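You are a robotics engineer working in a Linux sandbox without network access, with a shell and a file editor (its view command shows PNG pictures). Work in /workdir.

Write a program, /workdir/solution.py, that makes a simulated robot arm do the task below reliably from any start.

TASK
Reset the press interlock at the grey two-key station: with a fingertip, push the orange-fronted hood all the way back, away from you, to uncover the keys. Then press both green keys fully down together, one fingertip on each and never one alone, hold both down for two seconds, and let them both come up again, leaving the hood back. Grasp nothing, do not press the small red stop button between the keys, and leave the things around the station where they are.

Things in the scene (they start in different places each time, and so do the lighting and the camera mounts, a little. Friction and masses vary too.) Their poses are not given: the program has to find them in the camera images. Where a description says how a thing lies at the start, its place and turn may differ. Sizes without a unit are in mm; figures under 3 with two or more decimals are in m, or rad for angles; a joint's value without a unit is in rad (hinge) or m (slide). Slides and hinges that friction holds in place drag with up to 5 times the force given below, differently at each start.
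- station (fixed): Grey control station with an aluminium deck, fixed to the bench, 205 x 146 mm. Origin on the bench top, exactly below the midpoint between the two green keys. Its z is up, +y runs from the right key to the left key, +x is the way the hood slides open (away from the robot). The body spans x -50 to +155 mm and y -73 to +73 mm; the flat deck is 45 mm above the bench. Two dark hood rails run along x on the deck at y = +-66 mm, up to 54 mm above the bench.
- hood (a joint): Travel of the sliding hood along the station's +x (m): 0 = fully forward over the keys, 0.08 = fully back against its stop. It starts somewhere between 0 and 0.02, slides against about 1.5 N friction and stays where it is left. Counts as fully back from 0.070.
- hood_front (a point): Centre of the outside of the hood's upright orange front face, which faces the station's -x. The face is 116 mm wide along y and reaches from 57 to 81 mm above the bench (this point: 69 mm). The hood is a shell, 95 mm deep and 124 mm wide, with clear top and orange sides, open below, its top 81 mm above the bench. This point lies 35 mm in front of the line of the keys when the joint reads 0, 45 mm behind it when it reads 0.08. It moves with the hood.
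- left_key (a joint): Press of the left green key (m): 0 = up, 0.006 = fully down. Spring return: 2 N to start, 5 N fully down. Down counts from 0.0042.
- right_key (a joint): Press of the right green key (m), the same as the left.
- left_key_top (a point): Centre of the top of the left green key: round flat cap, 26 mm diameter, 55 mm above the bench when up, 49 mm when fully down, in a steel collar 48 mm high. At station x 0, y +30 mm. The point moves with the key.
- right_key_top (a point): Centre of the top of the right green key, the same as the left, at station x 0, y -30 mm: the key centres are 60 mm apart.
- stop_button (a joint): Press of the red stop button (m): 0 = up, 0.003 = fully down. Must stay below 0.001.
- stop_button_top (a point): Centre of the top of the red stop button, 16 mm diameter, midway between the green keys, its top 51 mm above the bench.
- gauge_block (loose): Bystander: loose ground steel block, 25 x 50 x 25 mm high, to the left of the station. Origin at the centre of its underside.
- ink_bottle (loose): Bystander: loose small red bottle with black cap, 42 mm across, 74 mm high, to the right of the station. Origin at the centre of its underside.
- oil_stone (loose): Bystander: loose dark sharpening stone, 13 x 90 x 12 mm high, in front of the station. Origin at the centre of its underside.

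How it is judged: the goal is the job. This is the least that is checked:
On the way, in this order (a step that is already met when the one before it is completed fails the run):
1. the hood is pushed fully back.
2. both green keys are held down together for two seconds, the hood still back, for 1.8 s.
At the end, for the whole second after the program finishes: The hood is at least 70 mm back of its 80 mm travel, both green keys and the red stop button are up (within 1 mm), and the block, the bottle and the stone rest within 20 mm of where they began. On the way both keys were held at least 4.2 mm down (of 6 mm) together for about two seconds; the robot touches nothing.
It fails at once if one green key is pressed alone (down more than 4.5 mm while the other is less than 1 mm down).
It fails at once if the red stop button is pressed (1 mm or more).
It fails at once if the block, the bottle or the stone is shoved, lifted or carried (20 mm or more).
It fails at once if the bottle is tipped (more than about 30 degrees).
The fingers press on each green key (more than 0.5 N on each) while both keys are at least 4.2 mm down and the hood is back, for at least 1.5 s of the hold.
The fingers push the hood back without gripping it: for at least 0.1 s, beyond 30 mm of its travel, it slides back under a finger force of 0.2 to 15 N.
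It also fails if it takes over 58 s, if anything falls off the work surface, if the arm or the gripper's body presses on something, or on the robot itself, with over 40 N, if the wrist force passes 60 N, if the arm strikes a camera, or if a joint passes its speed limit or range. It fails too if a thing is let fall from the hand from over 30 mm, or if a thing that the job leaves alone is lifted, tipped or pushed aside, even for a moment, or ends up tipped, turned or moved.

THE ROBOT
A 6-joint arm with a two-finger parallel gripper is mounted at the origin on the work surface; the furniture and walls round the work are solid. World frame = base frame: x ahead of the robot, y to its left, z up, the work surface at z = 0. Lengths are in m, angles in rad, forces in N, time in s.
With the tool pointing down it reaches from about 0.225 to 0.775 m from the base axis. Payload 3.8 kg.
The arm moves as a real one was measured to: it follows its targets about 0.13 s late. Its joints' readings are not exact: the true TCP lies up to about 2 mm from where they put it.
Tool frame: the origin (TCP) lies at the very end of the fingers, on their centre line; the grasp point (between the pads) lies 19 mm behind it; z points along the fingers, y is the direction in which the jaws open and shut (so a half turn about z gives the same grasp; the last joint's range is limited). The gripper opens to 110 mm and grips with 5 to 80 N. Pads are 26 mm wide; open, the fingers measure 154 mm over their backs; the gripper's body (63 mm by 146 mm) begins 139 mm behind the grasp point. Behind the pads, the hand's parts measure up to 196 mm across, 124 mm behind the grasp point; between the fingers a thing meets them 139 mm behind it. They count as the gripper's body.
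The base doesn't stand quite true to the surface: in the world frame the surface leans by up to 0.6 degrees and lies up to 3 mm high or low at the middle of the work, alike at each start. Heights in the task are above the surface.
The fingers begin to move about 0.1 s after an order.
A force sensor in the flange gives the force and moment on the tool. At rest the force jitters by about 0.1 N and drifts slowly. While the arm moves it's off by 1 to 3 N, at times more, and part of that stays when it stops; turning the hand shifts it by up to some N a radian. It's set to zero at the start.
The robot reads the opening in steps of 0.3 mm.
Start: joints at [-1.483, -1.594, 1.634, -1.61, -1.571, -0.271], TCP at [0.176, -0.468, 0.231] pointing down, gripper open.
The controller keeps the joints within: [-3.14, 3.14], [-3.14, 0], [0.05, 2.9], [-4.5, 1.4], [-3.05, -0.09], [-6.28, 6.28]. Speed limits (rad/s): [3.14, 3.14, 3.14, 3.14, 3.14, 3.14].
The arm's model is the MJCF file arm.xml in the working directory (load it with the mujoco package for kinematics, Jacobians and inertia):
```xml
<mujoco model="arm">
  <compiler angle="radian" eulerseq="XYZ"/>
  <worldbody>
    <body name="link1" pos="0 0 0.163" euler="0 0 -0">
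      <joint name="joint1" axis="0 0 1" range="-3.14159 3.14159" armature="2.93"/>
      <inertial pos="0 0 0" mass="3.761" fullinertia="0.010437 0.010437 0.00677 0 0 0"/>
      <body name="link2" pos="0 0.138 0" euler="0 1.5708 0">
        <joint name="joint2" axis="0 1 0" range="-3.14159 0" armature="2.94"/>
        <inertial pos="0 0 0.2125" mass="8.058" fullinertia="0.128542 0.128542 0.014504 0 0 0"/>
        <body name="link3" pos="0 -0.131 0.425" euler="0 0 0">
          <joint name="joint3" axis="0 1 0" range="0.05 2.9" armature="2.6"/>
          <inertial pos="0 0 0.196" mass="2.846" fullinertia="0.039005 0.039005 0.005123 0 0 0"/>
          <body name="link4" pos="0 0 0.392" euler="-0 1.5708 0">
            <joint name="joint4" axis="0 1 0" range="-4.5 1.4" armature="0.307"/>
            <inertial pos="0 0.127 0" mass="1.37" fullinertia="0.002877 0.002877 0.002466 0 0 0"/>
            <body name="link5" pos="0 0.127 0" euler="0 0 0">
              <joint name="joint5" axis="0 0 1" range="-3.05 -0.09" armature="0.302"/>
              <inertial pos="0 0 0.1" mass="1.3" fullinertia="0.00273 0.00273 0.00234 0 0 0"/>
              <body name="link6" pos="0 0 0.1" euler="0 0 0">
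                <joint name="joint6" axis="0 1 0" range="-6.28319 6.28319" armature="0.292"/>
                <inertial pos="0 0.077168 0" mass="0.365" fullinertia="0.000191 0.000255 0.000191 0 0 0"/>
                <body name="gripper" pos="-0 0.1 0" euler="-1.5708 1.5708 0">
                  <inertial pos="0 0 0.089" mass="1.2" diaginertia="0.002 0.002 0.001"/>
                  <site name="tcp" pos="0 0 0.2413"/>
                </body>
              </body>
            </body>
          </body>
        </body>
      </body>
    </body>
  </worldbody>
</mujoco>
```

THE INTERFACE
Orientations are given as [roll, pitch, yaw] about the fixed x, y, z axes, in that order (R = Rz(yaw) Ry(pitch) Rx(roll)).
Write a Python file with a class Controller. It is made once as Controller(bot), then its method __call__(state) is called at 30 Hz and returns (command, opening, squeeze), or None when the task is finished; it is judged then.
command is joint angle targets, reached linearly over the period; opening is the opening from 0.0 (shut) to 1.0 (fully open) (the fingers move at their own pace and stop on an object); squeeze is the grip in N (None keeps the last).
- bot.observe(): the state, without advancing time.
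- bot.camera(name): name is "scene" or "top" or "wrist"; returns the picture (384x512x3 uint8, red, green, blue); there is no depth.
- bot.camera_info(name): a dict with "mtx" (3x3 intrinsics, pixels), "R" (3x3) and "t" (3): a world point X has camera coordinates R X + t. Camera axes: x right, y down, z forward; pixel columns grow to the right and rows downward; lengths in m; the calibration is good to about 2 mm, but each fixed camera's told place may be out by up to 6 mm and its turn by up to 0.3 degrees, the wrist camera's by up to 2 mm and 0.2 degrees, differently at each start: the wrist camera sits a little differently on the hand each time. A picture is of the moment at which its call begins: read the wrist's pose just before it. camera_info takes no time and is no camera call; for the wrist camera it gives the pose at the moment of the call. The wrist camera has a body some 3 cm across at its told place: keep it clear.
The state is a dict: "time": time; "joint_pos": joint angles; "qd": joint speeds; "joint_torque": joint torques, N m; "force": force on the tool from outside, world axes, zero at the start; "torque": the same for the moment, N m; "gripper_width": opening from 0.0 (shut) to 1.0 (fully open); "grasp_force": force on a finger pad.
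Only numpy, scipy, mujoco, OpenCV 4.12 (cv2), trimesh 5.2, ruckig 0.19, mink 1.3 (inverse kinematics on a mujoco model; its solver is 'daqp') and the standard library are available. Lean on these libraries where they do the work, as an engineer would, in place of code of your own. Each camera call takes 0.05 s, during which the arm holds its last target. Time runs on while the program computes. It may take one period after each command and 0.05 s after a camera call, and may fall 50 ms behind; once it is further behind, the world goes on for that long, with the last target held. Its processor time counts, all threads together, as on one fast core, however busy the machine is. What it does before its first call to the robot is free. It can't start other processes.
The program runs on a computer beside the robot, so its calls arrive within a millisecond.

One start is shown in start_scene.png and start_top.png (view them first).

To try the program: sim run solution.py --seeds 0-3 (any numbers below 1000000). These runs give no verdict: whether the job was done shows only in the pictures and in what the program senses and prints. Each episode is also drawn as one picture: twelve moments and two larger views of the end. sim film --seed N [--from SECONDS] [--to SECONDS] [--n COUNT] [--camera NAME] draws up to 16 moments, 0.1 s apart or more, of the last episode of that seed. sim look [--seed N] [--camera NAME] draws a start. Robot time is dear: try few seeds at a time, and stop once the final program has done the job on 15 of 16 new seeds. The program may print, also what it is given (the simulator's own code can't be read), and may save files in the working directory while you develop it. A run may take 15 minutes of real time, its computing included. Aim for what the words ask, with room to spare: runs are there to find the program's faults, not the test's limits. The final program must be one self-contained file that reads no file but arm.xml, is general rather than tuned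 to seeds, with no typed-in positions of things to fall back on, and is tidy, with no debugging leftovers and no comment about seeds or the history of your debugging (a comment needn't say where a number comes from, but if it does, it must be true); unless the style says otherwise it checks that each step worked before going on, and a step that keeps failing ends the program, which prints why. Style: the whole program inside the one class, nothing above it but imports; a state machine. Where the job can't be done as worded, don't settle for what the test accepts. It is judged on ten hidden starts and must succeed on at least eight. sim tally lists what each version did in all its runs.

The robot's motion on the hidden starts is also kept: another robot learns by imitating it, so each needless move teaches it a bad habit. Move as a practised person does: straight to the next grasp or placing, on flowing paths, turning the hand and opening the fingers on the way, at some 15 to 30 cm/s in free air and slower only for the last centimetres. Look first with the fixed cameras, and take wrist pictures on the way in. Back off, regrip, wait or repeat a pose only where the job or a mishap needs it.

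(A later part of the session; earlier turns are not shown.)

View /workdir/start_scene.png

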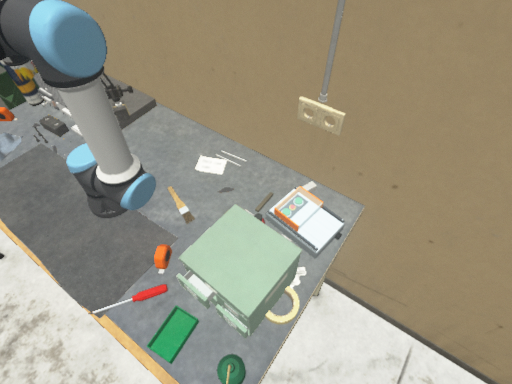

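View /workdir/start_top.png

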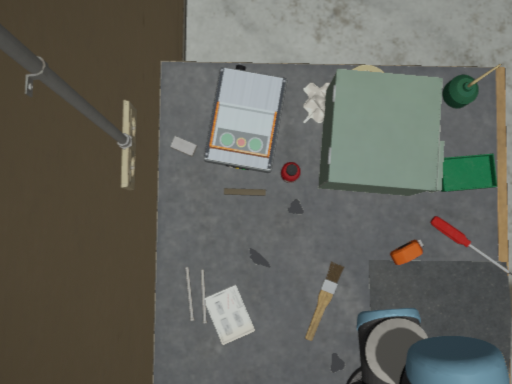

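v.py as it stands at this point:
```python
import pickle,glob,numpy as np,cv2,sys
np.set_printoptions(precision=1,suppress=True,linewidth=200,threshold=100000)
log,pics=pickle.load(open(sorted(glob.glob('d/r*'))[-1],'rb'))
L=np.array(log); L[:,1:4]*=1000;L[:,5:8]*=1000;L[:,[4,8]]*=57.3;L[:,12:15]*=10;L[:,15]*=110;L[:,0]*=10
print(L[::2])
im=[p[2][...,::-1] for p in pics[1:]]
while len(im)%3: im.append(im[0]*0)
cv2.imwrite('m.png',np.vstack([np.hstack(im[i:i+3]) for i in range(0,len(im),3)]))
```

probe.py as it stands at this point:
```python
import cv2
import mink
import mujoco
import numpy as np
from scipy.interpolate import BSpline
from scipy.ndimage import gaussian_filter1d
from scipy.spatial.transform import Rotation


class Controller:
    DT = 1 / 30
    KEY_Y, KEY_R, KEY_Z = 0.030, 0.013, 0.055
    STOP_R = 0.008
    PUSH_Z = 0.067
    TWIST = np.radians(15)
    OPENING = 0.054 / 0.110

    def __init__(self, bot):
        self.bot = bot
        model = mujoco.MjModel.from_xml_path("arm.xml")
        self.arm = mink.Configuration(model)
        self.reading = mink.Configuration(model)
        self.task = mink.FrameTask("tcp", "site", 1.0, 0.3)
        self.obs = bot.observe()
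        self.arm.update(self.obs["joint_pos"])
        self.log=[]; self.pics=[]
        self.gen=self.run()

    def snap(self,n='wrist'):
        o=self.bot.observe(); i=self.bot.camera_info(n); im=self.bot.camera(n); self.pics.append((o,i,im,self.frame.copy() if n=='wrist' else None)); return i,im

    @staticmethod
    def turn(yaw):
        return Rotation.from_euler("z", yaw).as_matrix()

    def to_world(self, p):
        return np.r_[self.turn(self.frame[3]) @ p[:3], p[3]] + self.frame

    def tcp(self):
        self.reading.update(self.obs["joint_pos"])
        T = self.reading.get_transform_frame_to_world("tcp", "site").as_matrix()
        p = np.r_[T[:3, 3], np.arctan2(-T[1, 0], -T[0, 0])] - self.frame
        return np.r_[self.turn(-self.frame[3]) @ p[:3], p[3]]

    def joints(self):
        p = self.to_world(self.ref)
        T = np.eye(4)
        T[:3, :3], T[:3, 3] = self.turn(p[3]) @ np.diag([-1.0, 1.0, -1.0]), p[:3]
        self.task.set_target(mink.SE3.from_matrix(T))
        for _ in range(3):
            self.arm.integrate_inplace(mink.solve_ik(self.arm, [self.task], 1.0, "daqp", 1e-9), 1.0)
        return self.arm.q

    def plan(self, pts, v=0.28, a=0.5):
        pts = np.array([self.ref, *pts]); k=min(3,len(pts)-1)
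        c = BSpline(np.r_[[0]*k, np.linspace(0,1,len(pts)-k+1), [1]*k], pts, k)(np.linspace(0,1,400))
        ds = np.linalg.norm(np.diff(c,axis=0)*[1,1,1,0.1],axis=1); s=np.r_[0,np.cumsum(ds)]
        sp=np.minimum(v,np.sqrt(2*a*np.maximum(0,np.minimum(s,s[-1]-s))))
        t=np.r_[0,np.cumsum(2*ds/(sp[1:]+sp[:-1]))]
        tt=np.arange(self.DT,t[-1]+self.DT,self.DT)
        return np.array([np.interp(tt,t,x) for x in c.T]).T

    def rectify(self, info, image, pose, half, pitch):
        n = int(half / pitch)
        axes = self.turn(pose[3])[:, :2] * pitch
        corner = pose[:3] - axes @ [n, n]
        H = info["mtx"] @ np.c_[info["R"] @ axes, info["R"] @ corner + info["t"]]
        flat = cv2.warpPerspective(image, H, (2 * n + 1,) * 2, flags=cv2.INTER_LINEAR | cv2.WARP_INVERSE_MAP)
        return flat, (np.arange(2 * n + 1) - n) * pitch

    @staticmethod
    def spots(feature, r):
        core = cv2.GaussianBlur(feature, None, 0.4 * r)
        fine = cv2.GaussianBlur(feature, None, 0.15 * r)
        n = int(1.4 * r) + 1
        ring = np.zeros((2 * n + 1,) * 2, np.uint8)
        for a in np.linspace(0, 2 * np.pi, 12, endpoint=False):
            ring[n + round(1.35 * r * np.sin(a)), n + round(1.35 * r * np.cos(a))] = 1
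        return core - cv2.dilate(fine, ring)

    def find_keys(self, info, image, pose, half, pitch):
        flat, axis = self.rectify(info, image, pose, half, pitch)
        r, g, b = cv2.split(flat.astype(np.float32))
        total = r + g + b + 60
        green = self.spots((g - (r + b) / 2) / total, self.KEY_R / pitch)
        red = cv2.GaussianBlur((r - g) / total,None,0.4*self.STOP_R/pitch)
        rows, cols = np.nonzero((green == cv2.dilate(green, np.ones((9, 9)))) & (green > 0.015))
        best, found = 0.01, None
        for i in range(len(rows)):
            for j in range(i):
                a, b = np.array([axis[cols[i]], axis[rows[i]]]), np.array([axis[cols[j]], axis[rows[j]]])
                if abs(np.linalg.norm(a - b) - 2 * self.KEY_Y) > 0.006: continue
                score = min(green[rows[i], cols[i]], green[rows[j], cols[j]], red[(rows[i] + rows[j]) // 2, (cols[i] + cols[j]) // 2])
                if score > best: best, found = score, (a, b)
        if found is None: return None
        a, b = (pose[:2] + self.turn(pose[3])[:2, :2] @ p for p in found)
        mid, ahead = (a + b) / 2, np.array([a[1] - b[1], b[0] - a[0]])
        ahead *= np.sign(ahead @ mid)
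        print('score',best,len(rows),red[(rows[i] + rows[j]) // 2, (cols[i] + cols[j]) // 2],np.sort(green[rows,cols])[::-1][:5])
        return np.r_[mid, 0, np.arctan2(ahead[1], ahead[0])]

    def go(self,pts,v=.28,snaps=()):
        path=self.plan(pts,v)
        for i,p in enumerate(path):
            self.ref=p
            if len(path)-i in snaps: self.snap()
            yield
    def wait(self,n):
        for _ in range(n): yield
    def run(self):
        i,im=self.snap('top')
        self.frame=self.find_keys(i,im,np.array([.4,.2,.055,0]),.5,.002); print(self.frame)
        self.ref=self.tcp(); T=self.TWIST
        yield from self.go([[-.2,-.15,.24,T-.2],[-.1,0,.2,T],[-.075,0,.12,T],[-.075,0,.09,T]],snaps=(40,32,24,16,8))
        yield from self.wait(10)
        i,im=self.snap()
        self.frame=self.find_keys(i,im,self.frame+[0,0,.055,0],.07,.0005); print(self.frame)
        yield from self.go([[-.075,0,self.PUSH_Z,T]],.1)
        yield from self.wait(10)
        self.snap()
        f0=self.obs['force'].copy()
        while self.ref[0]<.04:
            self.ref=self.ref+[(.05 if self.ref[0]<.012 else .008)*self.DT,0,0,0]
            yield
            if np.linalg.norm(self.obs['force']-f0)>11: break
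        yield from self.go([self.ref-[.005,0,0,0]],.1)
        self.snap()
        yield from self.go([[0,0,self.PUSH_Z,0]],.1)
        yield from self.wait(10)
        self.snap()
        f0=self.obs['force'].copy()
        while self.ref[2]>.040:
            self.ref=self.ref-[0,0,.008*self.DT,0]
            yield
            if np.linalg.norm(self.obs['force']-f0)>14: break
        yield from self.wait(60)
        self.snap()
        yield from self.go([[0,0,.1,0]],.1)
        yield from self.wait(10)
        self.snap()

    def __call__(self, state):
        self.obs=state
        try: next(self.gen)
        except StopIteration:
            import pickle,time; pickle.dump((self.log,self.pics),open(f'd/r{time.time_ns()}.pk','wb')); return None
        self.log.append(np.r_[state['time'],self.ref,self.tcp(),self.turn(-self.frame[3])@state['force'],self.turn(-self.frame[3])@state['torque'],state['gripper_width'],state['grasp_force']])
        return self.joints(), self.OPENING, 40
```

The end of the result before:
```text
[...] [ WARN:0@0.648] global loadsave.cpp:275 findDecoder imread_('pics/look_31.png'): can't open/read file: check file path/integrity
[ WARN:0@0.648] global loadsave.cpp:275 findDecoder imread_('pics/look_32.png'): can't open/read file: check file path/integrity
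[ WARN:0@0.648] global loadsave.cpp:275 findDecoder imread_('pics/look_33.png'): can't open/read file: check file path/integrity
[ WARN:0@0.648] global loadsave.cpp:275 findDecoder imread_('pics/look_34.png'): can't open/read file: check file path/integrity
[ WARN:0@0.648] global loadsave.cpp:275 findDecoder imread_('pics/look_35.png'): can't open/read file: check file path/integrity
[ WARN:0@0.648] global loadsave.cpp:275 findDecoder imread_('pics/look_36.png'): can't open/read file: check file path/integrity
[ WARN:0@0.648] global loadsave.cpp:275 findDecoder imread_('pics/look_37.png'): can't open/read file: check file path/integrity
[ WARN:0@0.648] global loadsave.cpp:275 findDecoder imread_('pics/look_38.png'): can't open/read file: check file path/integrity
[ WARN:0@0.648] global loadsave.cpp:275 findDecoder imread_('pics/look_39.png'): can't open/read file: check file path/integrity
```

```bash
cd /workdir; sed -i 's/self.frame=self.find_keys(i,im,self.frame+\[0,0,.055,0\],.07,.0005); print/f=self.find_keys(i,im,self.frame+[0,0,.055,0],.07,.001); self.frame=self.frame if f is None else f; print/' probe.py; sim run probe.py --seeds 0 && python v.py | cut -c1-130
```

View /workdir/m.png

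```text
seed 0: ran (17.0 s)
  peaks (forces smoothed over 0.04 s; joint_speed as a share of its limit): {'wrist_N': 23.04, 'joint_speed': 0.32}
  printed:
    score 0.042338032 3 0.084309384 [0.06249645 0.04453102 0.04233803]
    [0.509      0.291      0.         0.09647378]
    score 0.05310472 2 0.1095946 [0.06018327 0.05310472]
    [0.50631898 0.29274989 0.         0.11260141]
seed 0 drawn, picture: /workdir/pics/film_3_0.png
1 run
[[   0.  -404.5 -722.   231.1  -74.8 -405.  -723.5  231.1  -75.     0.     0.     0.    -0.    -0.     0.   110.1    0. ]
 [   1.2 -403.4 -719.1  231.2  -74.4 -404.9 -723.4  231.1  -74.9   -0.    -0.6   -0.    -1.1    0.2   -0.   110.1    0. ]
 [   1.8 -402.4 -716.1  231.2  -74.  -404.5 -722.   231.1  -74.8   -0.4    0.4    0.6   -0.5    0.5   -0.   105.1    0. ]
 [   2.5 -400.4 -710.6  231.3  -73.2 -403.7 -719.7  231.1  -74.4   -0.2   -0.3   -0.3   -0.4    0.3    0.1   84.     0. ]
 [   3.2 -397.5 -702.6  231.4  -72.1 -402.6 -716.6  231.1  -74.    -0.8   -0.9    0.8   -1.5    0.7    0.    62.6    0. ]
 [   3.8 -393.9 -692.5  231.6  -70.7 -400.8 -711.6  231.2  -73.3   -1.8   -0.6    0.9   -1.4    0.6   -0.    56.     0. ]
 [   4.5 -389.5 -680.4  231.7  -69.1 -398.2 -704.4  231.3  -72.3   -0.4   -0.8    0.9   -1.5    0.7   -0.1   54.4    0. ]
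 [   5.2 -384.4 -666.1  231.9  -67.1 -394.7 -694.9  231.5  -71.1   -0.8   -0.4   -0.9   -1.2    0.8   -0.1   54.     0. ]
 [   5.8 -378.5 -649.8  232.1  -64.9 -390.6 -683.4  231.7  -69.5   -3.8   -0.2   -1.2   -1.3    0.7   -0.2   54.     0. ]
 [   6.5 -372.3 -632.7  232.3  -62.6 -385.6 -669.8  231.9  -67.6   -2.1    1.3    0.2   -1.     0.8   -0.1   54.     0. ]
 [   7.2 -366.1 -615.6  232.5  -60.3 -380.  -654.4  232.2  -65.5   -3.3   -1.1   -0.2   -0.7    0.7   -0.1   54.     0. ]
 [   7.8 -359.9 -598.5  232.7  -57.9 -374.  -637.9  232.4  -63.3   -4.1    0.4    0.3   -0.1    0.9    0.    54.     0. ]
 [   8.5 -353.7 -581.4  232.8  -55.6 -367.8 -621.1  232.7  -61.    -2.3   -1.6    0.3    0.     0.9    0.    54.     0. ]
 [   9.2 -347.4 -564.2  232.9  -53.3 -361.6 -604.   232.9  -58.7   -3.4   -0.5   -2.    -0.1    0.9    0.    54.     0. ]
 [   9.8 -341.1 -547.1  233.   -51.  -355.3 -586.9  233.   -56.4   -4.6   -0.7   -1.6    0.1    1.1   -0.2   54.     0. ]
 [  10.5 -334.8 -530.   233.1  -48.7 -349.  -569.8  233.1  -54.1   -3.8    0.4    0.3    0.     1.2   -0.1   54.     0. ]
 [  11.2 -328.5 -512.9  233.2  -46.4 -342.7 -552.7  233.2  -51.8   -5.1    1.3   -0.     0.2    1.5   -0.2   54.     0. ]
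 [  11.8 -322.1 -495.8  233.2  -44.1 -336.4 -535.6  233.3  -49.5   -4.    -0.7    0.     0.1    1.5   -0.1   54.     0. ]
 [  12.5 -315.8 -478.8  233.2  -41.8 -330.  -518.5  233.4  -47.1   -5.4    0.2    0.    -0.     1.8   -0.1   54.     0. ]
 [  13.2 -309.4 -461.7  233.2  -39.5 -323.7 -501.4  233.4  -44.9   -7.2    0.1   -1.1    0.1    1.8   -0.1   54.     0. ]
 [  13.8 -302.9 -444.6  233.2  -37.2 -317.3 -484.4  233.4  -42.6   -4.5    1.9    0.2    0.     1.8   -0.2   54.     0. ]
 [  14.5 -296.5 -427.5  233.1  -35.  -310.9 -467.3  233.4  -40.3   -6.4   -2.    -0.2   -0.1    2.    -0.3   54.     0. ]
 [  15.2 -290.  -410.5  233.   -32.7 -304.4 -450.3  233.3  -38.    -5.5    1.    -0.5   -0.2    2.    -0.2   54.     0. ]
 [  15.8 -283.5 -393.4  232.8  -30.5 -298.  -433.2  233.2  -35.7   -6.7    0.8    0.6    0.     1.9   -0.3   54.     0. ]
 [  16.5 -276.9 -376.4  232.6  -28.2 -291.5 -416.2  233.1  -33.5   -6.6    0.6    1.4   -0.1    2.3   -0.2   54.     0. ]
 [  17.2 -270.4 -359.4  232.4  -26.  -284.9 -399.1  232.9  -31.2   -6.4    1.1   -0.3   -0.2    2.4   -0.4   54.     0. ]
 [  17.8 -263.7 -342.4  232.1  -23.8 -278.4 -382.1  232.8  -29.   -10.4    0.1   -0.8   -0.5    2.7   -0.6   54.     0. ]
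 [  18.5 -257.1 -325.4  231.7  -21.5 -271.8 -365.1  232.5  -26.7   -7.    -1.6   -0.9   -0.4    2.8   -0.5   54.     0. ]
 [  19.2 -250.3 -308.4  231.3  -19.3 -265.2 -348.2  232.2  -24.5   -6.9   -1.8    0.8   -0.3    2.8   -0.5   54.     0. ]
 [  19.8 -243.6 -291.4  230.8  -17.1 -258.6 -331.2  231.9  -22.3   -8.9   -2.4    0.    -0.4    2.9   -0.6   54.     0. ]
 [  20.5 -236.7 -274.5  230.3  -15.  -251.9 -314.3  231.5  -20.1   -7.    -1.9    0.3   -0.7    3.    -0.7   54.     0. ]
 [  21.2 -229.8 -257.6  229.7  -12.8 -245.1 -297.3  231.   -17.9  -10.4   -2.5    1.4   -0.7    3.3   -0.5   54.     0. ]
 [  21.8 -222.9 -240.7  228.9  -10.7 -238.3 -280.4  230.5  -15.7  -11.2   -1.8   -0.6   -0.8    3.2   -0.6   54.     0. ]
 [  22.5 -215.8 -223.8  228.1   -8.5 -231.5 -263.6  229.9  -13.5   -9.2   -2.8    1.3   -0.9    3.6   -0.6   54.     0. ]
 [  23.2 -208.7 -207.   227.1   -6.4 -224.5 -246.7  229.2  -11.4  -10.7   -1.     2.2   -1.1    3.5   -0.8   54.     0. ]
 [  23.8 -201.4 -190.2  226.    -4.4 -217.5 -229.9  228.4   -9.2  -11.4   -4.1   -1.1   -1.     3.6   -0.7   54.     0. ]
 [  24.5 -194.1 -173.5  224.6   -2.3 -210.4 -213.   227.5   -7.1  -10.8   -2.1   -0.6   -1.1    3.4   -0.9   54.     0. ]
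 [  25.7 -186.5 -156.8  223.1   -0.3 -200.2 -188.4  225.8   -4.1  -11.3   -4.9    0.6   -2.3    4.4   -0.9   54.     0. ]
 [  26.3 -178.9 -140.3  221.3    1.7 -194.8 -176.3  224.9   -2.6  -11.6   -5.3    0.1   -2.8    4.4   -0.9   54.     0. ]
 [  27.  -171.  -123.8  219.1    3.6 -188.1 -161.7  223.6   -0.9  -11.4   -3.5   -1.3   -2.2    4.2   -1.    54.     0. ]
 [  27.7 -162.8 -107.6  216.5    5.4 -180.7 -145.9  222.     1.    -9.6   -2.6   -1.7   -1.5    4.    -1.1   54.     0. ]
 [  28.8 -154.4  -91.5  213.3    7.1 -169.7 -122.1  218.8    3.8  -12.    -6.9    0.3   -2.6    4.8   -0.9   54.     0. ]
 [  29.5 -145.5  -75.9  209.2    8.8 -163.7 -110.3  216.9    5.1  -11.5   -6.     1.1   -3.1    4.8   -1.1   54.     0. ]
 [  30.2 -136.1  -60.9  203.8   10.2 -156.1  -96.2  214.2    6.7  -13.5   -8.6    2.3   -2.4    4.5   -1.    54.     0. ]
 [  30.8 -126.3  -46.9  196.7   11.4 -147.6  -81.3  210.5    8.2  -10.9   -3.9    1.5   -1.8    4.4   -0.9   54.     0. ]
 [  32.  -116.1  -34.4  187.4   12.4 -134.6  -59.6  202.6   10.3  -13.4   -7.1    0.3   -2.5    5.2   -1.1   54.     0. ]
 [  32.7 -106.2  -23.3  176.2   13.2 -127.3  -49.5  197.5   11.2  -12.3   -6.8    2.1   -2.8    5.3   -1.2   54.     0. ]
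 [  33.3  -96.9  -14.1  163.1   13.9 -118.3  -38.3  189.7   12.1  -11.9   -7.2    0.    -1.9    4.4   -1.3   54.     0. ]
 [  34.   -89.    -7.4  148.8   14.4 -108.8  -27.5  179.4   12.9  -13.2   -6.8    1.8   -1.4    4.2   -1.2   54.     0. ]
 [  35.2  -83.3   -3.5  135.    14.7  -96.1  -14.   160.6   13.9  -11.8   -5.7   -0.5   -1.8    4.6   -1.1   54.     0. ]
 [  35.8  -79.4   -1.4  122.6   14.9  -90.4   -9.1  150.9   14.3  -12.2   -6.6    1.    -1.6    4.1   -1.    54.     0. ]
 [  36.5  -77.    -0.4  111.9   15.   -85.1   -5.2  139.    14.6  -12.8   -6.1   -0.5   -1.4    3.6   -1.2   54.     0. ]
 [  37.2  -75.8   -0.1  103.2   15.   -81.    -2.6  126.9   14.8  -12.4   -6.6   -0.4   -1.6    3.2   -1.1   54.     0. ]
 [  38.3  -75.2   -0.    96.7   15.   -77.5   -0.7  110.9   14.9  -11.8   -6.9    0.4   -2.     4.    -1.2   54.     0. ]
 [  39.   -75.    -0.    92.3   15.   -76.2   -0.3  104.9   15.   -11.9   -7.2   -0.8   -1.9    3.9   -1.2   54.     0. ]
 [  39.7  -75.    -0.    90.3   15.   -75.6   -0.1   99.    15.   -12.4   -6.6   -0.8   -2.     4.1   -1.1   54.     0. ]
 [  40.3  -75.     0.    90.    15.   -75.3   -0.1   94.4   15.   -12.8   -6.1   -0.    -2.2    4.    -1.    54.     0. ]
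 [  41.   -75.     0.    90.    15.   -75.2   -0.    91.7   15.   -12.2   -7.    -0.4   -2.1    4.    -1.1   54.     0. ]
 [  41.7  -75.     0.    90.    15.   -75.1   -0.    90.5   15.   -12.5   -6.9   -0.2   -2.     4.1   -1.1   54.     0. ]
 [  42.3  -75.     0.    90.    15.   -75.1   -0.    90.2   15.   -11.9   -6.7    0.    -2.2    4.    -1.1   54.     0. ]
 [  43.   -75.     0.    90.    15.   -75.    -0.    90.1   15.   -12.    -6.5    0.2   -2.2    4.    -1.2   54.     0. ]
 [  43.7  -75.     0.    89.7   15.   -72.5   -0.8   90.    14.1  -12.2   -6.2   -0.1   -2.1    4.1   -1.1   54.     0. ]
 [  44.8  -75.     0.    87.5   15.   -72.7   -0.8   90.    14.2  -11.5   -6.3   -0.1   -2.6    2.6   -1.1   54.     0. ]
 [  45.5  -75.     0.    83.1   15.   -73.9   -0.4   89.5   14.6  -12.    -5.8    0.4   -2.     4.5   -1.1   54.     0. ]
 [  46.2  -75.     0.    76.7   15.   -74.5   -0.1   87.5   14.8  -12.9   -6.9    0.6   -2.     4.7   -1.2   54.     0. ]
 [  46.8  -75.     0.    71.2   15.   -74.7    0.    83.8   14.9  -13.1   -7.8    1.5   -2.     4.1   -1.2   54.     0. ]
 [  47.5  -75.     0.    68.    15.   -74.8    0.    78.4   15.   -12.8   -7.6    0.8   -2.3    4.    -1.2   54.     0. ]
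 [  48.2  -75.     0.    67.    15.   -75.    -0.    73.3   15.   -12.3   -6.7   -0.8   -2.1    4.    -1.3   54.     0. ]
 [  48.8  -75.     0.    67.    15.   -75.1   -0.    69.7   15.   -12.3   -7.    -0.2   -2.2    3.9   -1.    54.     0. ]
 [  49.5  -75.     0.    67.    15.   -75.1   -0.    67.9   15.   -12.2   -6.2   -0.5   -2.     4.3   -1.1   54.     0. ]
 [  50.2  -75.     0.    67.    15.   -75.1   -0.    67.3   15.   -12.6   -6.7   -0.1   -2.1    4.1   -1.3   54.     0. ]
 [  50.8  -75.     0.    67.    15.   -75.    -0.    67.1   15.   -12.4   -6.6    0.1   -2.2    4.2   -1.2   54.     0. ]
 [  51.5  -75.     0.    67.    15.   -75.    -0.    67.    15.   -12.8   -6.5   -0.1   -2.3    4.3   -1.2   54.     0. ]
 [  52.7  -71.7    0.    67.    15.   -75.    -0.    67.    15.   -12.4   -6.7    0.2   -2.3    4.4   -1.1   54.     0. ]
 [  53.3  -68.3    0.    67.    15.   -74.3   -0.    67.    15.   -13.2   -6.6   -0.2   -2.     5.2   -1.2   54.     0. ]
 [  54.   -65.     0.    67.    15.   -72.1    0.    67.    15.   -13.3   -5.9   -0.9   -2.1    4.5   -1.2   54.     0. ]
 [  54.7  -61.7    0.    67.    15.   -69.2    0.    67.    15.   -13.2   -6.5    0.    -2.3    4.3   -1.2   54.     0. ]
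 [  55.3  -58.3    0.    67.    15.   -66.     0.    67.    15.   -12.5   -6.9    0.1   -2.2    4.    -1.3   54.     0. ]
 [  56.   -55.     0.    67.    15.   -62.7    0.    67.    15.   -13.1   -6.6    0.1   -2.     4.2   -1.3   54.     0. ]
 [  56.7  -51.7    0.    67.    15.   -59.4    0.    67.    15.   -11.9   -6.6    0.7   -2.2    4.2   -1.1   54.     0. ]
 [  57.3  -48.3    0.    67.    15.   -56.1    0.    67.    15.   -11.9   -7.1    1.2   -2.2    4.2   -1.2   54.     0. ]
 [  58.   -45.     0.    67.    15.   -52.7    0.    67.    15.   -12.4   -6.5   -0.1   -2.1    4.3   -1.2   54.     0. ]
 [  58.7  -41.7    0.    67.    15.   -49.4   -0.    67.    15.   -12.4   -7.2    0.2   -2.2    4.1   -1.1   54.     0. ]
 [  59.3  -38.3    0.    67.    15.   -46.1    0.    67.    15.   -11.8   -6.3    0.3   -2.1    4.3   -1.3   54.     0. ]
 [  60.   -35.     0.    67.    15.   -42.7    0.    67.    15.   -11.6   -6.     0.5   -2.     4.2   -1.1   54.     0. ]
 [  60.7  -31.7    0.    67.    15.   -39.4    0.    67.    15.   -14.8   -6.1    0.5   -2.5   12.9   -2.2   54.     1.5]
 [  61.3  -28.3    0.    67.    15.   -36.4   -0.    66.8   15.   -16.3   -7.2    0.4   -3.7   13.8   -2.    54.     1.5]
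 [  62.   -25.     0.    67.    15.   -33.1   -0.    66.8   15.   -15.5   -7.3    0.8   -4.5   13.5   -2.2   54.     1.4]
 [  62.7  -21.7    0.    67.    15.   -29.8   -0.1   66.8   15.   -16.4   -8.     0.2   -5.3   13.6   -2.3   54.     1.4]
 [  63.3  -18.3    0.    67.    15.   -26.5   -0.1   66.8   15.   -16.    -8.     1.    -5.9   13.4   -2.3   54.     1.4]
 [  64.   -15.     0.    67.    15.   -23.1   -0.1   66.8   15.   -15.8   -8.    -0.1   -6.7   13.7   -2.5   54.     1.4]
 [  64.7  -11.7    0.    67.    15.   -19.8   -0.2   66.8   15.   -16.3   -8.1    0.6   -6.8   13.6   -2.5   54.     1.4]
 [  65.3   -8.3    0.    67.    15.   -16.4   -0.2   66.8   15.   -16.4   -8.6    0.5   -6.6   13.6   -2.3   54.     1.4]
 [  66.    -5.     0.    67.    15.   -13.1   -0.1   66.8   15.   -15.9   -8.3    0.2   -6.5   13.6   -2.2   54.     1.4]
 [  66.7   -1.7    0.    67.    15.    -9.8   -0.1   66.8   15.   -14.7   -8.1    0.1   -6.3   13.6   -2.4   54.     1.4]
 [  67.3    1.7    0.    67.    15.    -6.5   -0.2   66.8   15.   -15.6   -8.2    0.6   -6.7   13.5   -2.2   54.     1.4]
 [  68.     5.     0.    67.    15.    -3.1   -0.1   66.9   15.   -16.    -8.     0.4   -6.6   13.7   -2.5   54.     1.4]
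 [  68.7    8.3    0.    67.    15.     0.2   -0.2   66.9   15.   -15.5   -7.6    1.3   -6.6   13.6   -2.4   54.     1.5]
 [  69.3   11.7    0.    67.    15.     3.6   -0.2   66.8   15.   -15.5   -7.7    1.3   -6.6   13.5   -2.4   54.     1.4]
 [  70.    13.6    0.    67.    15.     6.9   -0.2   66.8   15.   -15.6   -7.5    0.6   -6.6   13.8   -2.3   54.     1.4]
 [  70.7   14.1    0.    67.    15.    10.1   -0.2   66.8   15.   -15.3   -7.9    0.8   -6.5   12.5   -2.2   54.     1.4]
 [  71.3   14.7    0.    67.    15.    12.2   -0.2   66.8   15.   -15.5   -7.5    1.1   -6.8   12.6   -2.3   54.     1.4]
 [  72.    15.2    0.    67.    15.    13.3   -0.2   66.8   15.   -15.2   -7.5    0.5   -6.5   12.7   -2.2   54.     1.4]
 [  72.7   15.7    0.    67.    15.    14.1   -0.2   66.8   15.   -15.6   -7.3    0.2   -6.5   13.    -2.4   54.     1.4]
 [  73.3   16.3    0.    67.    15.    14.7   -0.2   66.8   15.   -15.2   -7.9    0.1   -6.6   13.    -2.3   54.     1.4]
 [  74.    16.8    0.    67.    15.    15.2   -0.2   66.8   15.   -15.2   -8.     0.7   -6.6   13.    -2.4   54.     1.4]
 [  74.7   17.3    0.    67.    15.    15.8   -0.2   66.8   15.   -15.3   -8.2    0.2   -7.1   13.    -2.3   54.     1.4]
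 [  75.3   17.9    0.    67.    15.    16.3   -0.2   66.8   15.   -15.    -7.8    0.2   -7.1   12.8   -2.1   54.     1.4]
 [  76.    18.4    0.    67.    15.    16.8   -0.2   66.8   15.   -15.1   -7.8    0.2   -6.9   12.9   -2.2   54.     1.4]
 [  76.7   18.9    0.    67.    15.    17.4   -0.2   66.8   15.   -15.2   -7.7   -0.3   -6.7   13.    -2.2   54.     1.4]
 [  77.3   19.5    0.    67.    15.    17.9   -0.2   66.8   15.   -15.    -7.4    0.4   -6.5   12.8   -2.1   54.     1.4]
 [  78.    20.     0.    67.    15.    18.4   -0.2   66.8   15.   -14.7   -7.3    0.2   -6.6   13.    -2.2   54.     1.4]
 [  78.7   20.5    0.    67.    15.    19.    -0.2   66.8   15.   -15.    -7.8    0.5   -6.6   12.9   -2.2   54.     1.4]
 [  79.3   21.1    0.    67.    15.    19.5   -0.2   66.8   15.   -14.8   -7.4    0.3   -6.9   13.    -2.2   54.     1.4]
 [  80.    21.6    0.    67.    15.    20.    -0.2   66.8   15.   -15.4   -7.8    0.4   -6.7   13.1   -2.2   54.     1.4]
 [  80.7   22.1    0.    67.    15.    20.6   -0.2   66.8   15.   -15.3   -7.4    0.5   -6.4   12.8   -2.2   54.     1.4]
 [  81.3   22.7    0.    67.    15.    21.1   -0.2   66.8   15.   -15.1   -7.9   -0.    -6.5   13.    -2.3   54.     1.4]
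 [  82.    23.2    0.    67.    15.    21.6   -0.2   66.8   15.   -15.3   -7.8    0.4   -6.5   13.    -2.2   54.     1.4]
 [  82.7   23.7    0.    67.    15.    22.2   -0.2   66.8   15.   -15.3   -7.6    0.5   -6.8   13.1   -2.3   54.     1.4]
 [  83.3   24.3    0.    67.    15.    22.7   -0.2   66.8   15.   -15.4   -8.8    0.7   -6.9   13.1   -2.4   54.     1.4]
 [  84.    24.8    0.    67.    15.    23.2   -0.2   66.8   15.   -15.5   -8.3    0.7   -6.8   13.2   -2.2   54.     1.4]
 [  84.7   25.3    0.    67.    15.    23.8   -0.2   66.8   15.   -15.8   -7.8    0.6   -6.5   13.2   -2.4   54.     1.4]
 [  85.3   25.9    0.    67.    15.    24.3   -0.2   66.8   15.   -15.7   -7.6    0.5   -6.8   14.5   -2.4   54.     1.6]
 [  86.    26.4    0.    67.    15.    24.6   -0.2   66.7   15.   -18.5   -8.5    1.6   -8.8   23.5   -3.3   54.     3. ]
 [  86.7   26.9    0.    67.    15.    24.9   -0.2   66.7   15.   -21.7   -9.1    2.9  -10.1   32.9   -4.1   54.     4.6]
 [  87.3   25.8    0.    67.    15.    25.1   -0.2   66.6   15.   -24.2   -9.1    5.1  -12.    42.8   -5.2   54.     6.3]
 [  88.    23.     0.    67.    15.    25.1   -0.2   66.6   15.   -25.    -9.1    5.6  -12.1   44.8   -5.4   54.     6.7]
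 [  88.7   21.9    0.    67.    15.    24.5   -0.1   66.7   15.   -18.6   -8.     1.9   -8.1   22.9   -3.3   54.     3.1]
 [  89.3   21.8    0.    67.    14.9   23.6   -0.1   66.9   15.   -13.7   -6.6    0.    -2.4    5.2   -1.4   54.     0.1]
 [  90.5   20.3    0.    67.    13.9   22.2    0.    67.    15.   -12.9   -7.1   -0.1   -2.3    4.5   -1.2   54.     0. ]
 [  91.2   17.5    0.    67.    12.    21.7    0.    67.    14.7  -12.5   -7.1    0.    -2.1    3.7   -1.    54.     0. ]
 [  91.8   13.4    0.    67.     9.1   20.3   -0.    67.    13.8  -11.9   -6.7    0.2   -2.     3.4   -0.9   54.     0. ]
 [  92.5    9.1    0.    67.     6.2   17.9   -0.    67.    12.1  -11.6   -6.2    0.2   -2.1    3.3   -1.1   54.     0. ]
 [  93.2    4.9    0.    67.     3.4   14.4   -0.    67.     9.8  -11.5   -5.7   -0.6   -1.7    3.8   -1.    54.     0. ]
 [  93.8    1.9    0.    67.     1.3   10.4   -0.    67.     7.   -11.7   -5.5    0.3   -1.7    3.8   -1.2   54.     0. ]
 [  94.5    0.3    0.    67.     0.2    6.4    0.    67.     4.4  -11.5   -4.8    0.7   -1.7    4.3   -1.    54.     0. ]
 [  95.2    0.     0.    67.     0.     3.3    0.    67.     2.3  -12.3   -4.4   -0.5   -1.5    4.6   -1.1   54.     0. ]
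 [  95.8    0.     0.    67.     0.     1.4    0.    67.1    1.   -11.4   -4.4    0.1   -1.5    4.5   -1.2   54.     0. ]
 [  96.5    0.     0.    67.     0.     0.5    0.    67.1    0.4  -11.2   -5.1    0.2   -1.6    4.1   -0.9   54.     0. ]
 [  97.2    0.     0.    67.     0.     0.2    0.    67.     0.1  -11.6   -4.6   -0.3   -1.6    3.7   -0.9   54.     0. ]
 [  97.8    0.     0.    67.     0.     0.1    0.    67.     0.1  -11.2   -4.6   -0.2   -1.6    3.7   -1.    54.     0. ]
 [  98.5    0.     0.    67.     0.     0.     0.    67.     0.   -10.9   -4.5    0.3   -1.4    3.9   -0.8   54.     0. ]
 [  99.7    0.     0.    66.5    0.     0.     0.    67.     0.   -11.4   -4.7   -0.3   -1.6    3.7   -0.8   54.     0. ]
 [ 100.3    0.     0.    65.9    0.     0.     0.    66.9    0.   -11.    -4.2   -0.2   -1.4    3.9   -0.9   54.     0. ]
 [ 101.     0.     0.    65.4    0.     0.     0.    66.5    0.   -11.1   -4.5    0.3   -1.4    3.7   -0.9   54.     0. ]
 [ 101.7    0.     0.    64.9    0.    -0.     0.    66.1   -0.   -11.4   -3.8    0.2   -1.5    3.6   -0.9   54.     0. ]
 [ 102.3    0.     0.    64.3    0.     0.     0.    65.6    0.   -11.4   -4.1    0.1   -1.6    3.7   -0.9   54.     0. ]
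 [ 103.     0.     0.    63.8    0.    -0.     0.    65.    -0.   -11.    -4.7    0.4   -1.4    3.8   -0.9   54.     0. ]
 [ 103.7    0.     0.    63.3    0.    -0.     0.    64.5    0.   -11.5   -4.5    0.2   -1.4    3.8   -1.    54.     0. ]
 [ 104.3    0.     0.    62.7    0.    -0.    -0.    64.    -0.   -11.    -4.4    0.    -1.5    3.8   -0.9   54.     0. ]
 [ 105.     0.     0.    62.2    0.    -0.    -0.    63.4    0.   -11.1   -4.     0.5   -1.2    3.7   -1.    54.     0. ]
 [ 105.7    0.     0.    61.7    0.    -0.     0.    62.9   -0.   -11.5   -4.5    0.2   -1.5    3.7   -0.9   54.     0. ]
 [ 106.3    0.     0.    61.1    0.     0.    -0.    62.4    0.   -11.    -4.6    0.5   -1.4    3.7   -1.    54.     0. ]
 [ 107.     0.     0.    60.6    0.    -0.     0.    61.8    0.   -10.7   -4.3    0.5   -1.4    3.6   -1.    54.     0. ]
 [ 107.7    0.     0.    60.1    0.     0.     0.    61.3    0.   -11.7   -4.1    0.6   -1.4    3.8   -1.    54.     0. ]
 [ 108.3    0.     0.    59.5    0.     0.     0.    60.8    0.   -11.6   -4.4    0.3   -1.3    3.9   -1.1   54.     0. ]
 [ 109.     0.     0.    59.     0.    -0.    -0.    60.2    0.   -11.    -4.1    0.5   -1.3    3.8   -1.    54.     0. ]
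 [ 109.7    0.     0.    58.5    0.    -0.     0.    59.7    0.   -11.3   -3.9    0.2   -1.2    4.    -0.9   54.     0. ]
 [ 110.3    0.     0.    57.9    0.    -0.     0.    59.2    0.   -11.3   -4.5    0.2   -1.4    3.9   -0.9   54.     0. ]
 [ 111.     0.     0.    57.4    0.    -0.     0.    58.6    0.   -11.4   -4.8   -0.    -1.4    3.8   -1.    54.     0. ]
 [ 111.7    0.     0.    56.9    0.    -0.     0.    58.1    0.   -12.    -4.    -0.1   -1.4    3.8   -0.9   54.     0. ]
 [ 112.3    0.     0.    56.3    0.    -0.     0.    57.6    0.   -11.4   -3.8   -0.1   -1.3    3.8   -0.9   54.     0. ]
 [ 113.     0.     0.    55.8    0.    -0.     0.    57.     0.   -11.8   -4.4    0.2   -1.4    4.    -0.9   54.     0. ]
 [ 113.7    0.     0.    55.3    0.     0.     0.    56.5   -0.   -12.    -4.2    0.    -1.3    3.8   -0.8   54.     0. ]
 [ 114.3    0.     0.    54.7    0.     0.    -0.    56.     0.   -11.4   -4.    -0.3   -1.2    3.8   -0.7   54.     0. ]
 [ 115.     0.     0.    54.2    0.     0.     0.    55.4    0.   -11.6   -4.1   -0.7   -1.2    3.8   -1.    54.     0. ]
 [ 115.7    0.     0.    53.7    0.     0.1    0.    55.    -0.   -11.8   -4.     2.    -1.2    5.2   -1.    54.     0.9]
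 [ 116.3    0.     0.    53.1    0.     0.1    0.    54.5    0.   -12.7   -4.6    4.7   -1.8    7.3   -0.8   54.     1.9]
 [ 117.     0.     0.    52.6    0.     0.1    0.    54.1    0.   -12.8   -4.6    4.3   -2.3    8.2   -0.8   54.     2.2]
 [ 117.7    0.     0.    52.1    0.     0.1    0.    53.6    0.   -12.9   -4.9    4.9   -2.3    8.9   -0.7   54.     2.4]
 [ 118.3    0.     0.    51.5    0.     0.1    0.    53.1    0.   -13.    -4.6    5.2   -2.3    9.5   -0.8   54.     2.6]
 [ 119.     0.     0.    51.     0.     0.2    0.1   52.6    0.   -12.6   -4.8    5.6   -2.5    9.9   -0.8   54.     2.9]
 [ 119.7    0.     0.    50.5    0.     0.2    0.1   52.1    0.   -13.    -4.4    6.1   -2.7   10.5   -0.9   54.     3.1]
 [ 120.3    0.     0.    49.9    0.     0.2    0.1   51.6    0.   -13.3   -5.1    6.4   -2.6   11.1   -0.9   54.     3.3]
 [ 121.     0.     0.    49.4    0.     0.2    0.1   51.1    0.   -13.6   -4.9    6.9   -2.7   11.7   -0.9   54.     3.6]
 [ 121.7    0.     0.    48.9    0.     0.2    0.1   50.6    0.   -13.7   -4.8    7.4   -2.9   12.2   -0.9   54.     3.8]
 [ 122.3    0.     0.    48.3    0.     0.2    0.1   50.1    0.   -13.9   -4.4    8.3   -2.9   12.8   -0.9   54.     4. ]
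 [ 123.     0.     0.    47.8    0.     0.2    0.1   49.6    0.   -14.5   -4.3    8.4   -2.9   13.5   -0.8   54.     4.3]
 [ 123.7    0.     0.    47.3    0.     0.2    0.1   49.1    0.   -14.2   -4.4    9.1   -3.1   14.1   -0.8   54.     4.5]
 [ 124.3    0.     0.    46.7    0.     0.2    0.1   48.6    0.   -15.    -4.4   10.3   -3.    15.2   -0.8   54.     5.1]
 [ 125.     0.     0.    46.5    0.     0.3    0.1   48.2    0.   -15.8   -5.1   14.5   -3.7   20.1   -0.7   54.     7.1]
 [ 125.7    0.     0.    46.5    0.     0.4    0.1   48.     0.   -17.9   -5.4   19.2   -5.2   26.9   -0.5   54.     9.6]
 [ 126.3    0.     0.    46.5    0.     0.4    0.2   47.9    0.   -19.    -5.9   21.6   -6.2   30.1   -0.6   54.    10.5]
 [ 127.     0.     0.    46.5    0.     0.4    0.1   47.9    0.   -19.    -6.1   21.4   -6.3   31.1   -0.5   54.    10.7]
 [ 127.7    0.     0.    46.5    0.     0.5    0.2   47.9    0.   -19.2   -6.4   21.7   -6.5   31.2   -0.4   54.    10.7]
 [ 128.3    0.     0.    46.5    0.     0.4    0.2   47.9    0.   -19.2   -6.2   21.8   -6.4   31.3   -0.3   54.    10.7]
 [ 129.     0.     0.    46.5    0.     0.5    0.2   47.9    0.   -19.1   -5.9   21.9   -6.6   31.4   -0.3   54.    10.7]
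 [ 129.7    0.     0.    46.5    0.     0.4    0.2   47.9    0.   -19.3   -6.4   21.8   -6.5   31.5   -0.5   54.    10.7]
 [ 130.3    0.     0.    46.5    0.     0.4    0.1   47.9    0.   -19.3   -6.1   21.7   -6.5   31.4   -0.3   54.    10.7]
 [ 131.     0.     0.    46.5    0.     0.4    0.1   47.9    0.   -19.2   -6.2   21.3   -6.7   31.4   -0.5   54.    10.7]
 [ 131.7    0.     0.    46.5    0.     0.4    0.2   47.9    0.   -19.2   -5.9   21.8   -6.5   31.2   -0.2   54.    10.7]
 [ 132.3    0.     0.    46.5    0.     0.5    0.1   47.9    0.   -19.2   -6.1   21.6   -6.5   31.5   -0.4   54.    10.7]
 [ 133.     0.     0.    46.5    0.     0.4    0.2   47.9    0.   -19.4   -6.4   21.1   -6.5   31.5   -0.4   54.    10.7]
 [ 133.7    0.     0.    46.5    0.     0.4    0.2   47.9    0.   -19.4   -6.1   21.7   -6.5   31.5   -0.4   54.    10.7]
 [ 134.3    0.     0.    46.5    0.     0.4    0.2   47.9    0.   -19.5   -6.    21.8   -6.7   31.5   -0.3   54.    10.7]
 [ 135.     0.     0.    46.5    0.     0.5    0.2   47.9    0.   -19.2   -6.3   21.6   -6.6   31.4   -0.4   54.    10.7]
 [ 135.7    0.     0.    46.5    0.     0.4    0.2   47.9    0.   -19.6   -6.1   21.6   -6.5   31.3   -0.4   54.    10.7]
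 [ 136.3    0.     0.    46.5    0.     0.4    0.1   47.9    0.   -19.2   -6.1   21.8   -6.6   31.3   -0.6   54.    10.7]
 [ 137.     0.     0.    46.5    0.     0.5    0.2   47.9    0.   -19.1   -6.2   21.6   -6.6   31.4   -0.3   54.    10.7]
 [ 137.7    0.     0.    46.5    0.     0.4    0.2   47.9    0.   -19.4   -6.    21.8   -6.7   31.3   -0.2   54.    10.7]
 [ 138.3    0.     0.    46.5    0.     0.4    0.1   47.9    0.   -19.6   -6.2   21.6   -6.5   31.3   -0.3   54.    10.7]
 [ 139.     0.     0.    46.5    0.     0.5    0.1   47.9    0.   -19.4   -6.3   21.8   -6.6   31.6   -0.3   54.    10.7]
 [ 139.7    0.     0.    46.5    0.     0.5    0.2   47.9    0.   -19.4   -6.3   21.7   -6.4   31.4   -0.3   54.    10.7]
 [ 140.3    0.     0.    46.5    0.     0.5    0.2   47.9    0.   -19.3   -6.    21.8   -6.5   31.4   -0.4   54.    10.7]
 [ 141.     0.     0.    46.5    0.     0.4    0.2   47.9    0.   -19.5   -6.1   22.    -6.6   31.5   -0.3   54.    10.7]
 [ 141.7    0.     0.    46.5    0.     0.5    0.2   47.9    0.   -19.3   -5.9   21.7   -6.5   31.5   -0.3   54.    10.7]
 [ 142.3    0.     0.    46.5    0.     0.4    0.2   47.9    0.   -19.3   -6.4   21.9   -6.6   31.4   -0.3   54.    10.7]
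 [ 143.     0.     0.    46.5    0.     0.5    0.2   47.9    0.   -19.1   -6.1   21.6   -6.5   31.6   -0.6   54.    10.7]
 [ 143.7    0.     0.    46.5    0.     0.5    0.2   47.9    0.   -19.5   -6.1   21.8   -6.5   31.3   -0.1   54.    10.7]
 [ 144.3    0.     0.    46.5    0.     0.4    0.2   47.9    0.   -19.2   -6.6   21.2   -6.6   31.5   -0.4   54.    10.7]
 [ 145.     0.     0.    46.7    0.     0.4    0.2   47.9    0.   -19.3   -6.    21.6   -6.5   31.6   -0.3   54.    10.7]
 [ 146.2    0.     0.    49.     0.     0.4    0.2   47.9    0.   -19.    -6.2   21.2   -6.3   30.6   -0.4   54.    10.5]
 [ 146.8    0.     0.    53.4    0.     0.3    0.1   48.2    0.   -16.6   -5.1   13.6   -4.5   21.6   -0.6   54.     6.9]
 [ 147.5    0.     0.    59.8    0.     0.2    0.1   49.7    0.   -13.8   -4.9    7.5   -2.7   11.6   -0.9   54.     4.1]
 [ 148.2    0.     0.    66.5    0.     0.1    0.    53.3    0.   -13.    -4.1    4.5   -2.1    8.1   -0.7   54.     2.4]
 [ 148.8    0.     0.    73.1    0.    -0.     0.    58.4    0.   -12.    -5.1   -1.7   -1.4    3.6   -0.7   54.     0. ]
 [ 149.5    0.     0.    79.8    0.    -0.    -0.    64.5    0.   -12.    -4.5   -0.8   -1.2    3.7   -1.1   54.     0. ]
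 [ 150.2    0.     0.    86.5    0.     0.    -0.    71.    -0.   -12.3   -5.1   -1.4   -1.4    3.7   -0.8   54.     0. ]
 [ 150.8    0.     0.    92.9    0.     0.1    0.    77.6    0.   -12.    -3.    -0.1   -1.2    3.7   -1.1   54.     0. ]
 [ 151.5    0.     0.    97.4    0.     0.1    0.    84.3   -0.   -12.5   -3.3   -0.5   -1.5    3.8   -1.    54.     0. ]
 [ 152.2    0.     0.    99.7    0.     0.1    0.    90.5    0.   -11.    -4.2   -0.3   -1.3    3.8   -0.7   54.     0. ]
 [ 152.8    0.     0.   100.     0.     0.2    0.    95.3    0.   -11.1   -3.9    0.2   -1.3    3.8   -1.    54.     0. ]
 [ 153.5    0.     0.   100.     0.     0.2    0.    98.2    0.   -11.2   -4.7   -0.1   -1.2    3.7   -0.9   54.     0. ]
 [ 154.2    0.     0.   100.     0.     0.1    0.    99.4    0.   -12.1   -4.4    0.1   -1.4    4.    -1.    54.     0. ]
 [ 154.8    0.     0.   100.     0.     0.1    0.    99.8    0.   -11.9   -4.    -0.2   -1.4    3.8   -1.    54.     0. ]
 [ 155.5    0.     0.   100.     0.     0.     0.   100.     0.   -11.6   -4.7   -0.8   -1.5    3.9   -0.9   54.     0. ]
 [ 156.2    0.     0.   100.     0.     0.     0.   100.     0.   -11.2   -4.5   -0.3   -1.3    3.7   -0.9   54.     0. ]]
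```

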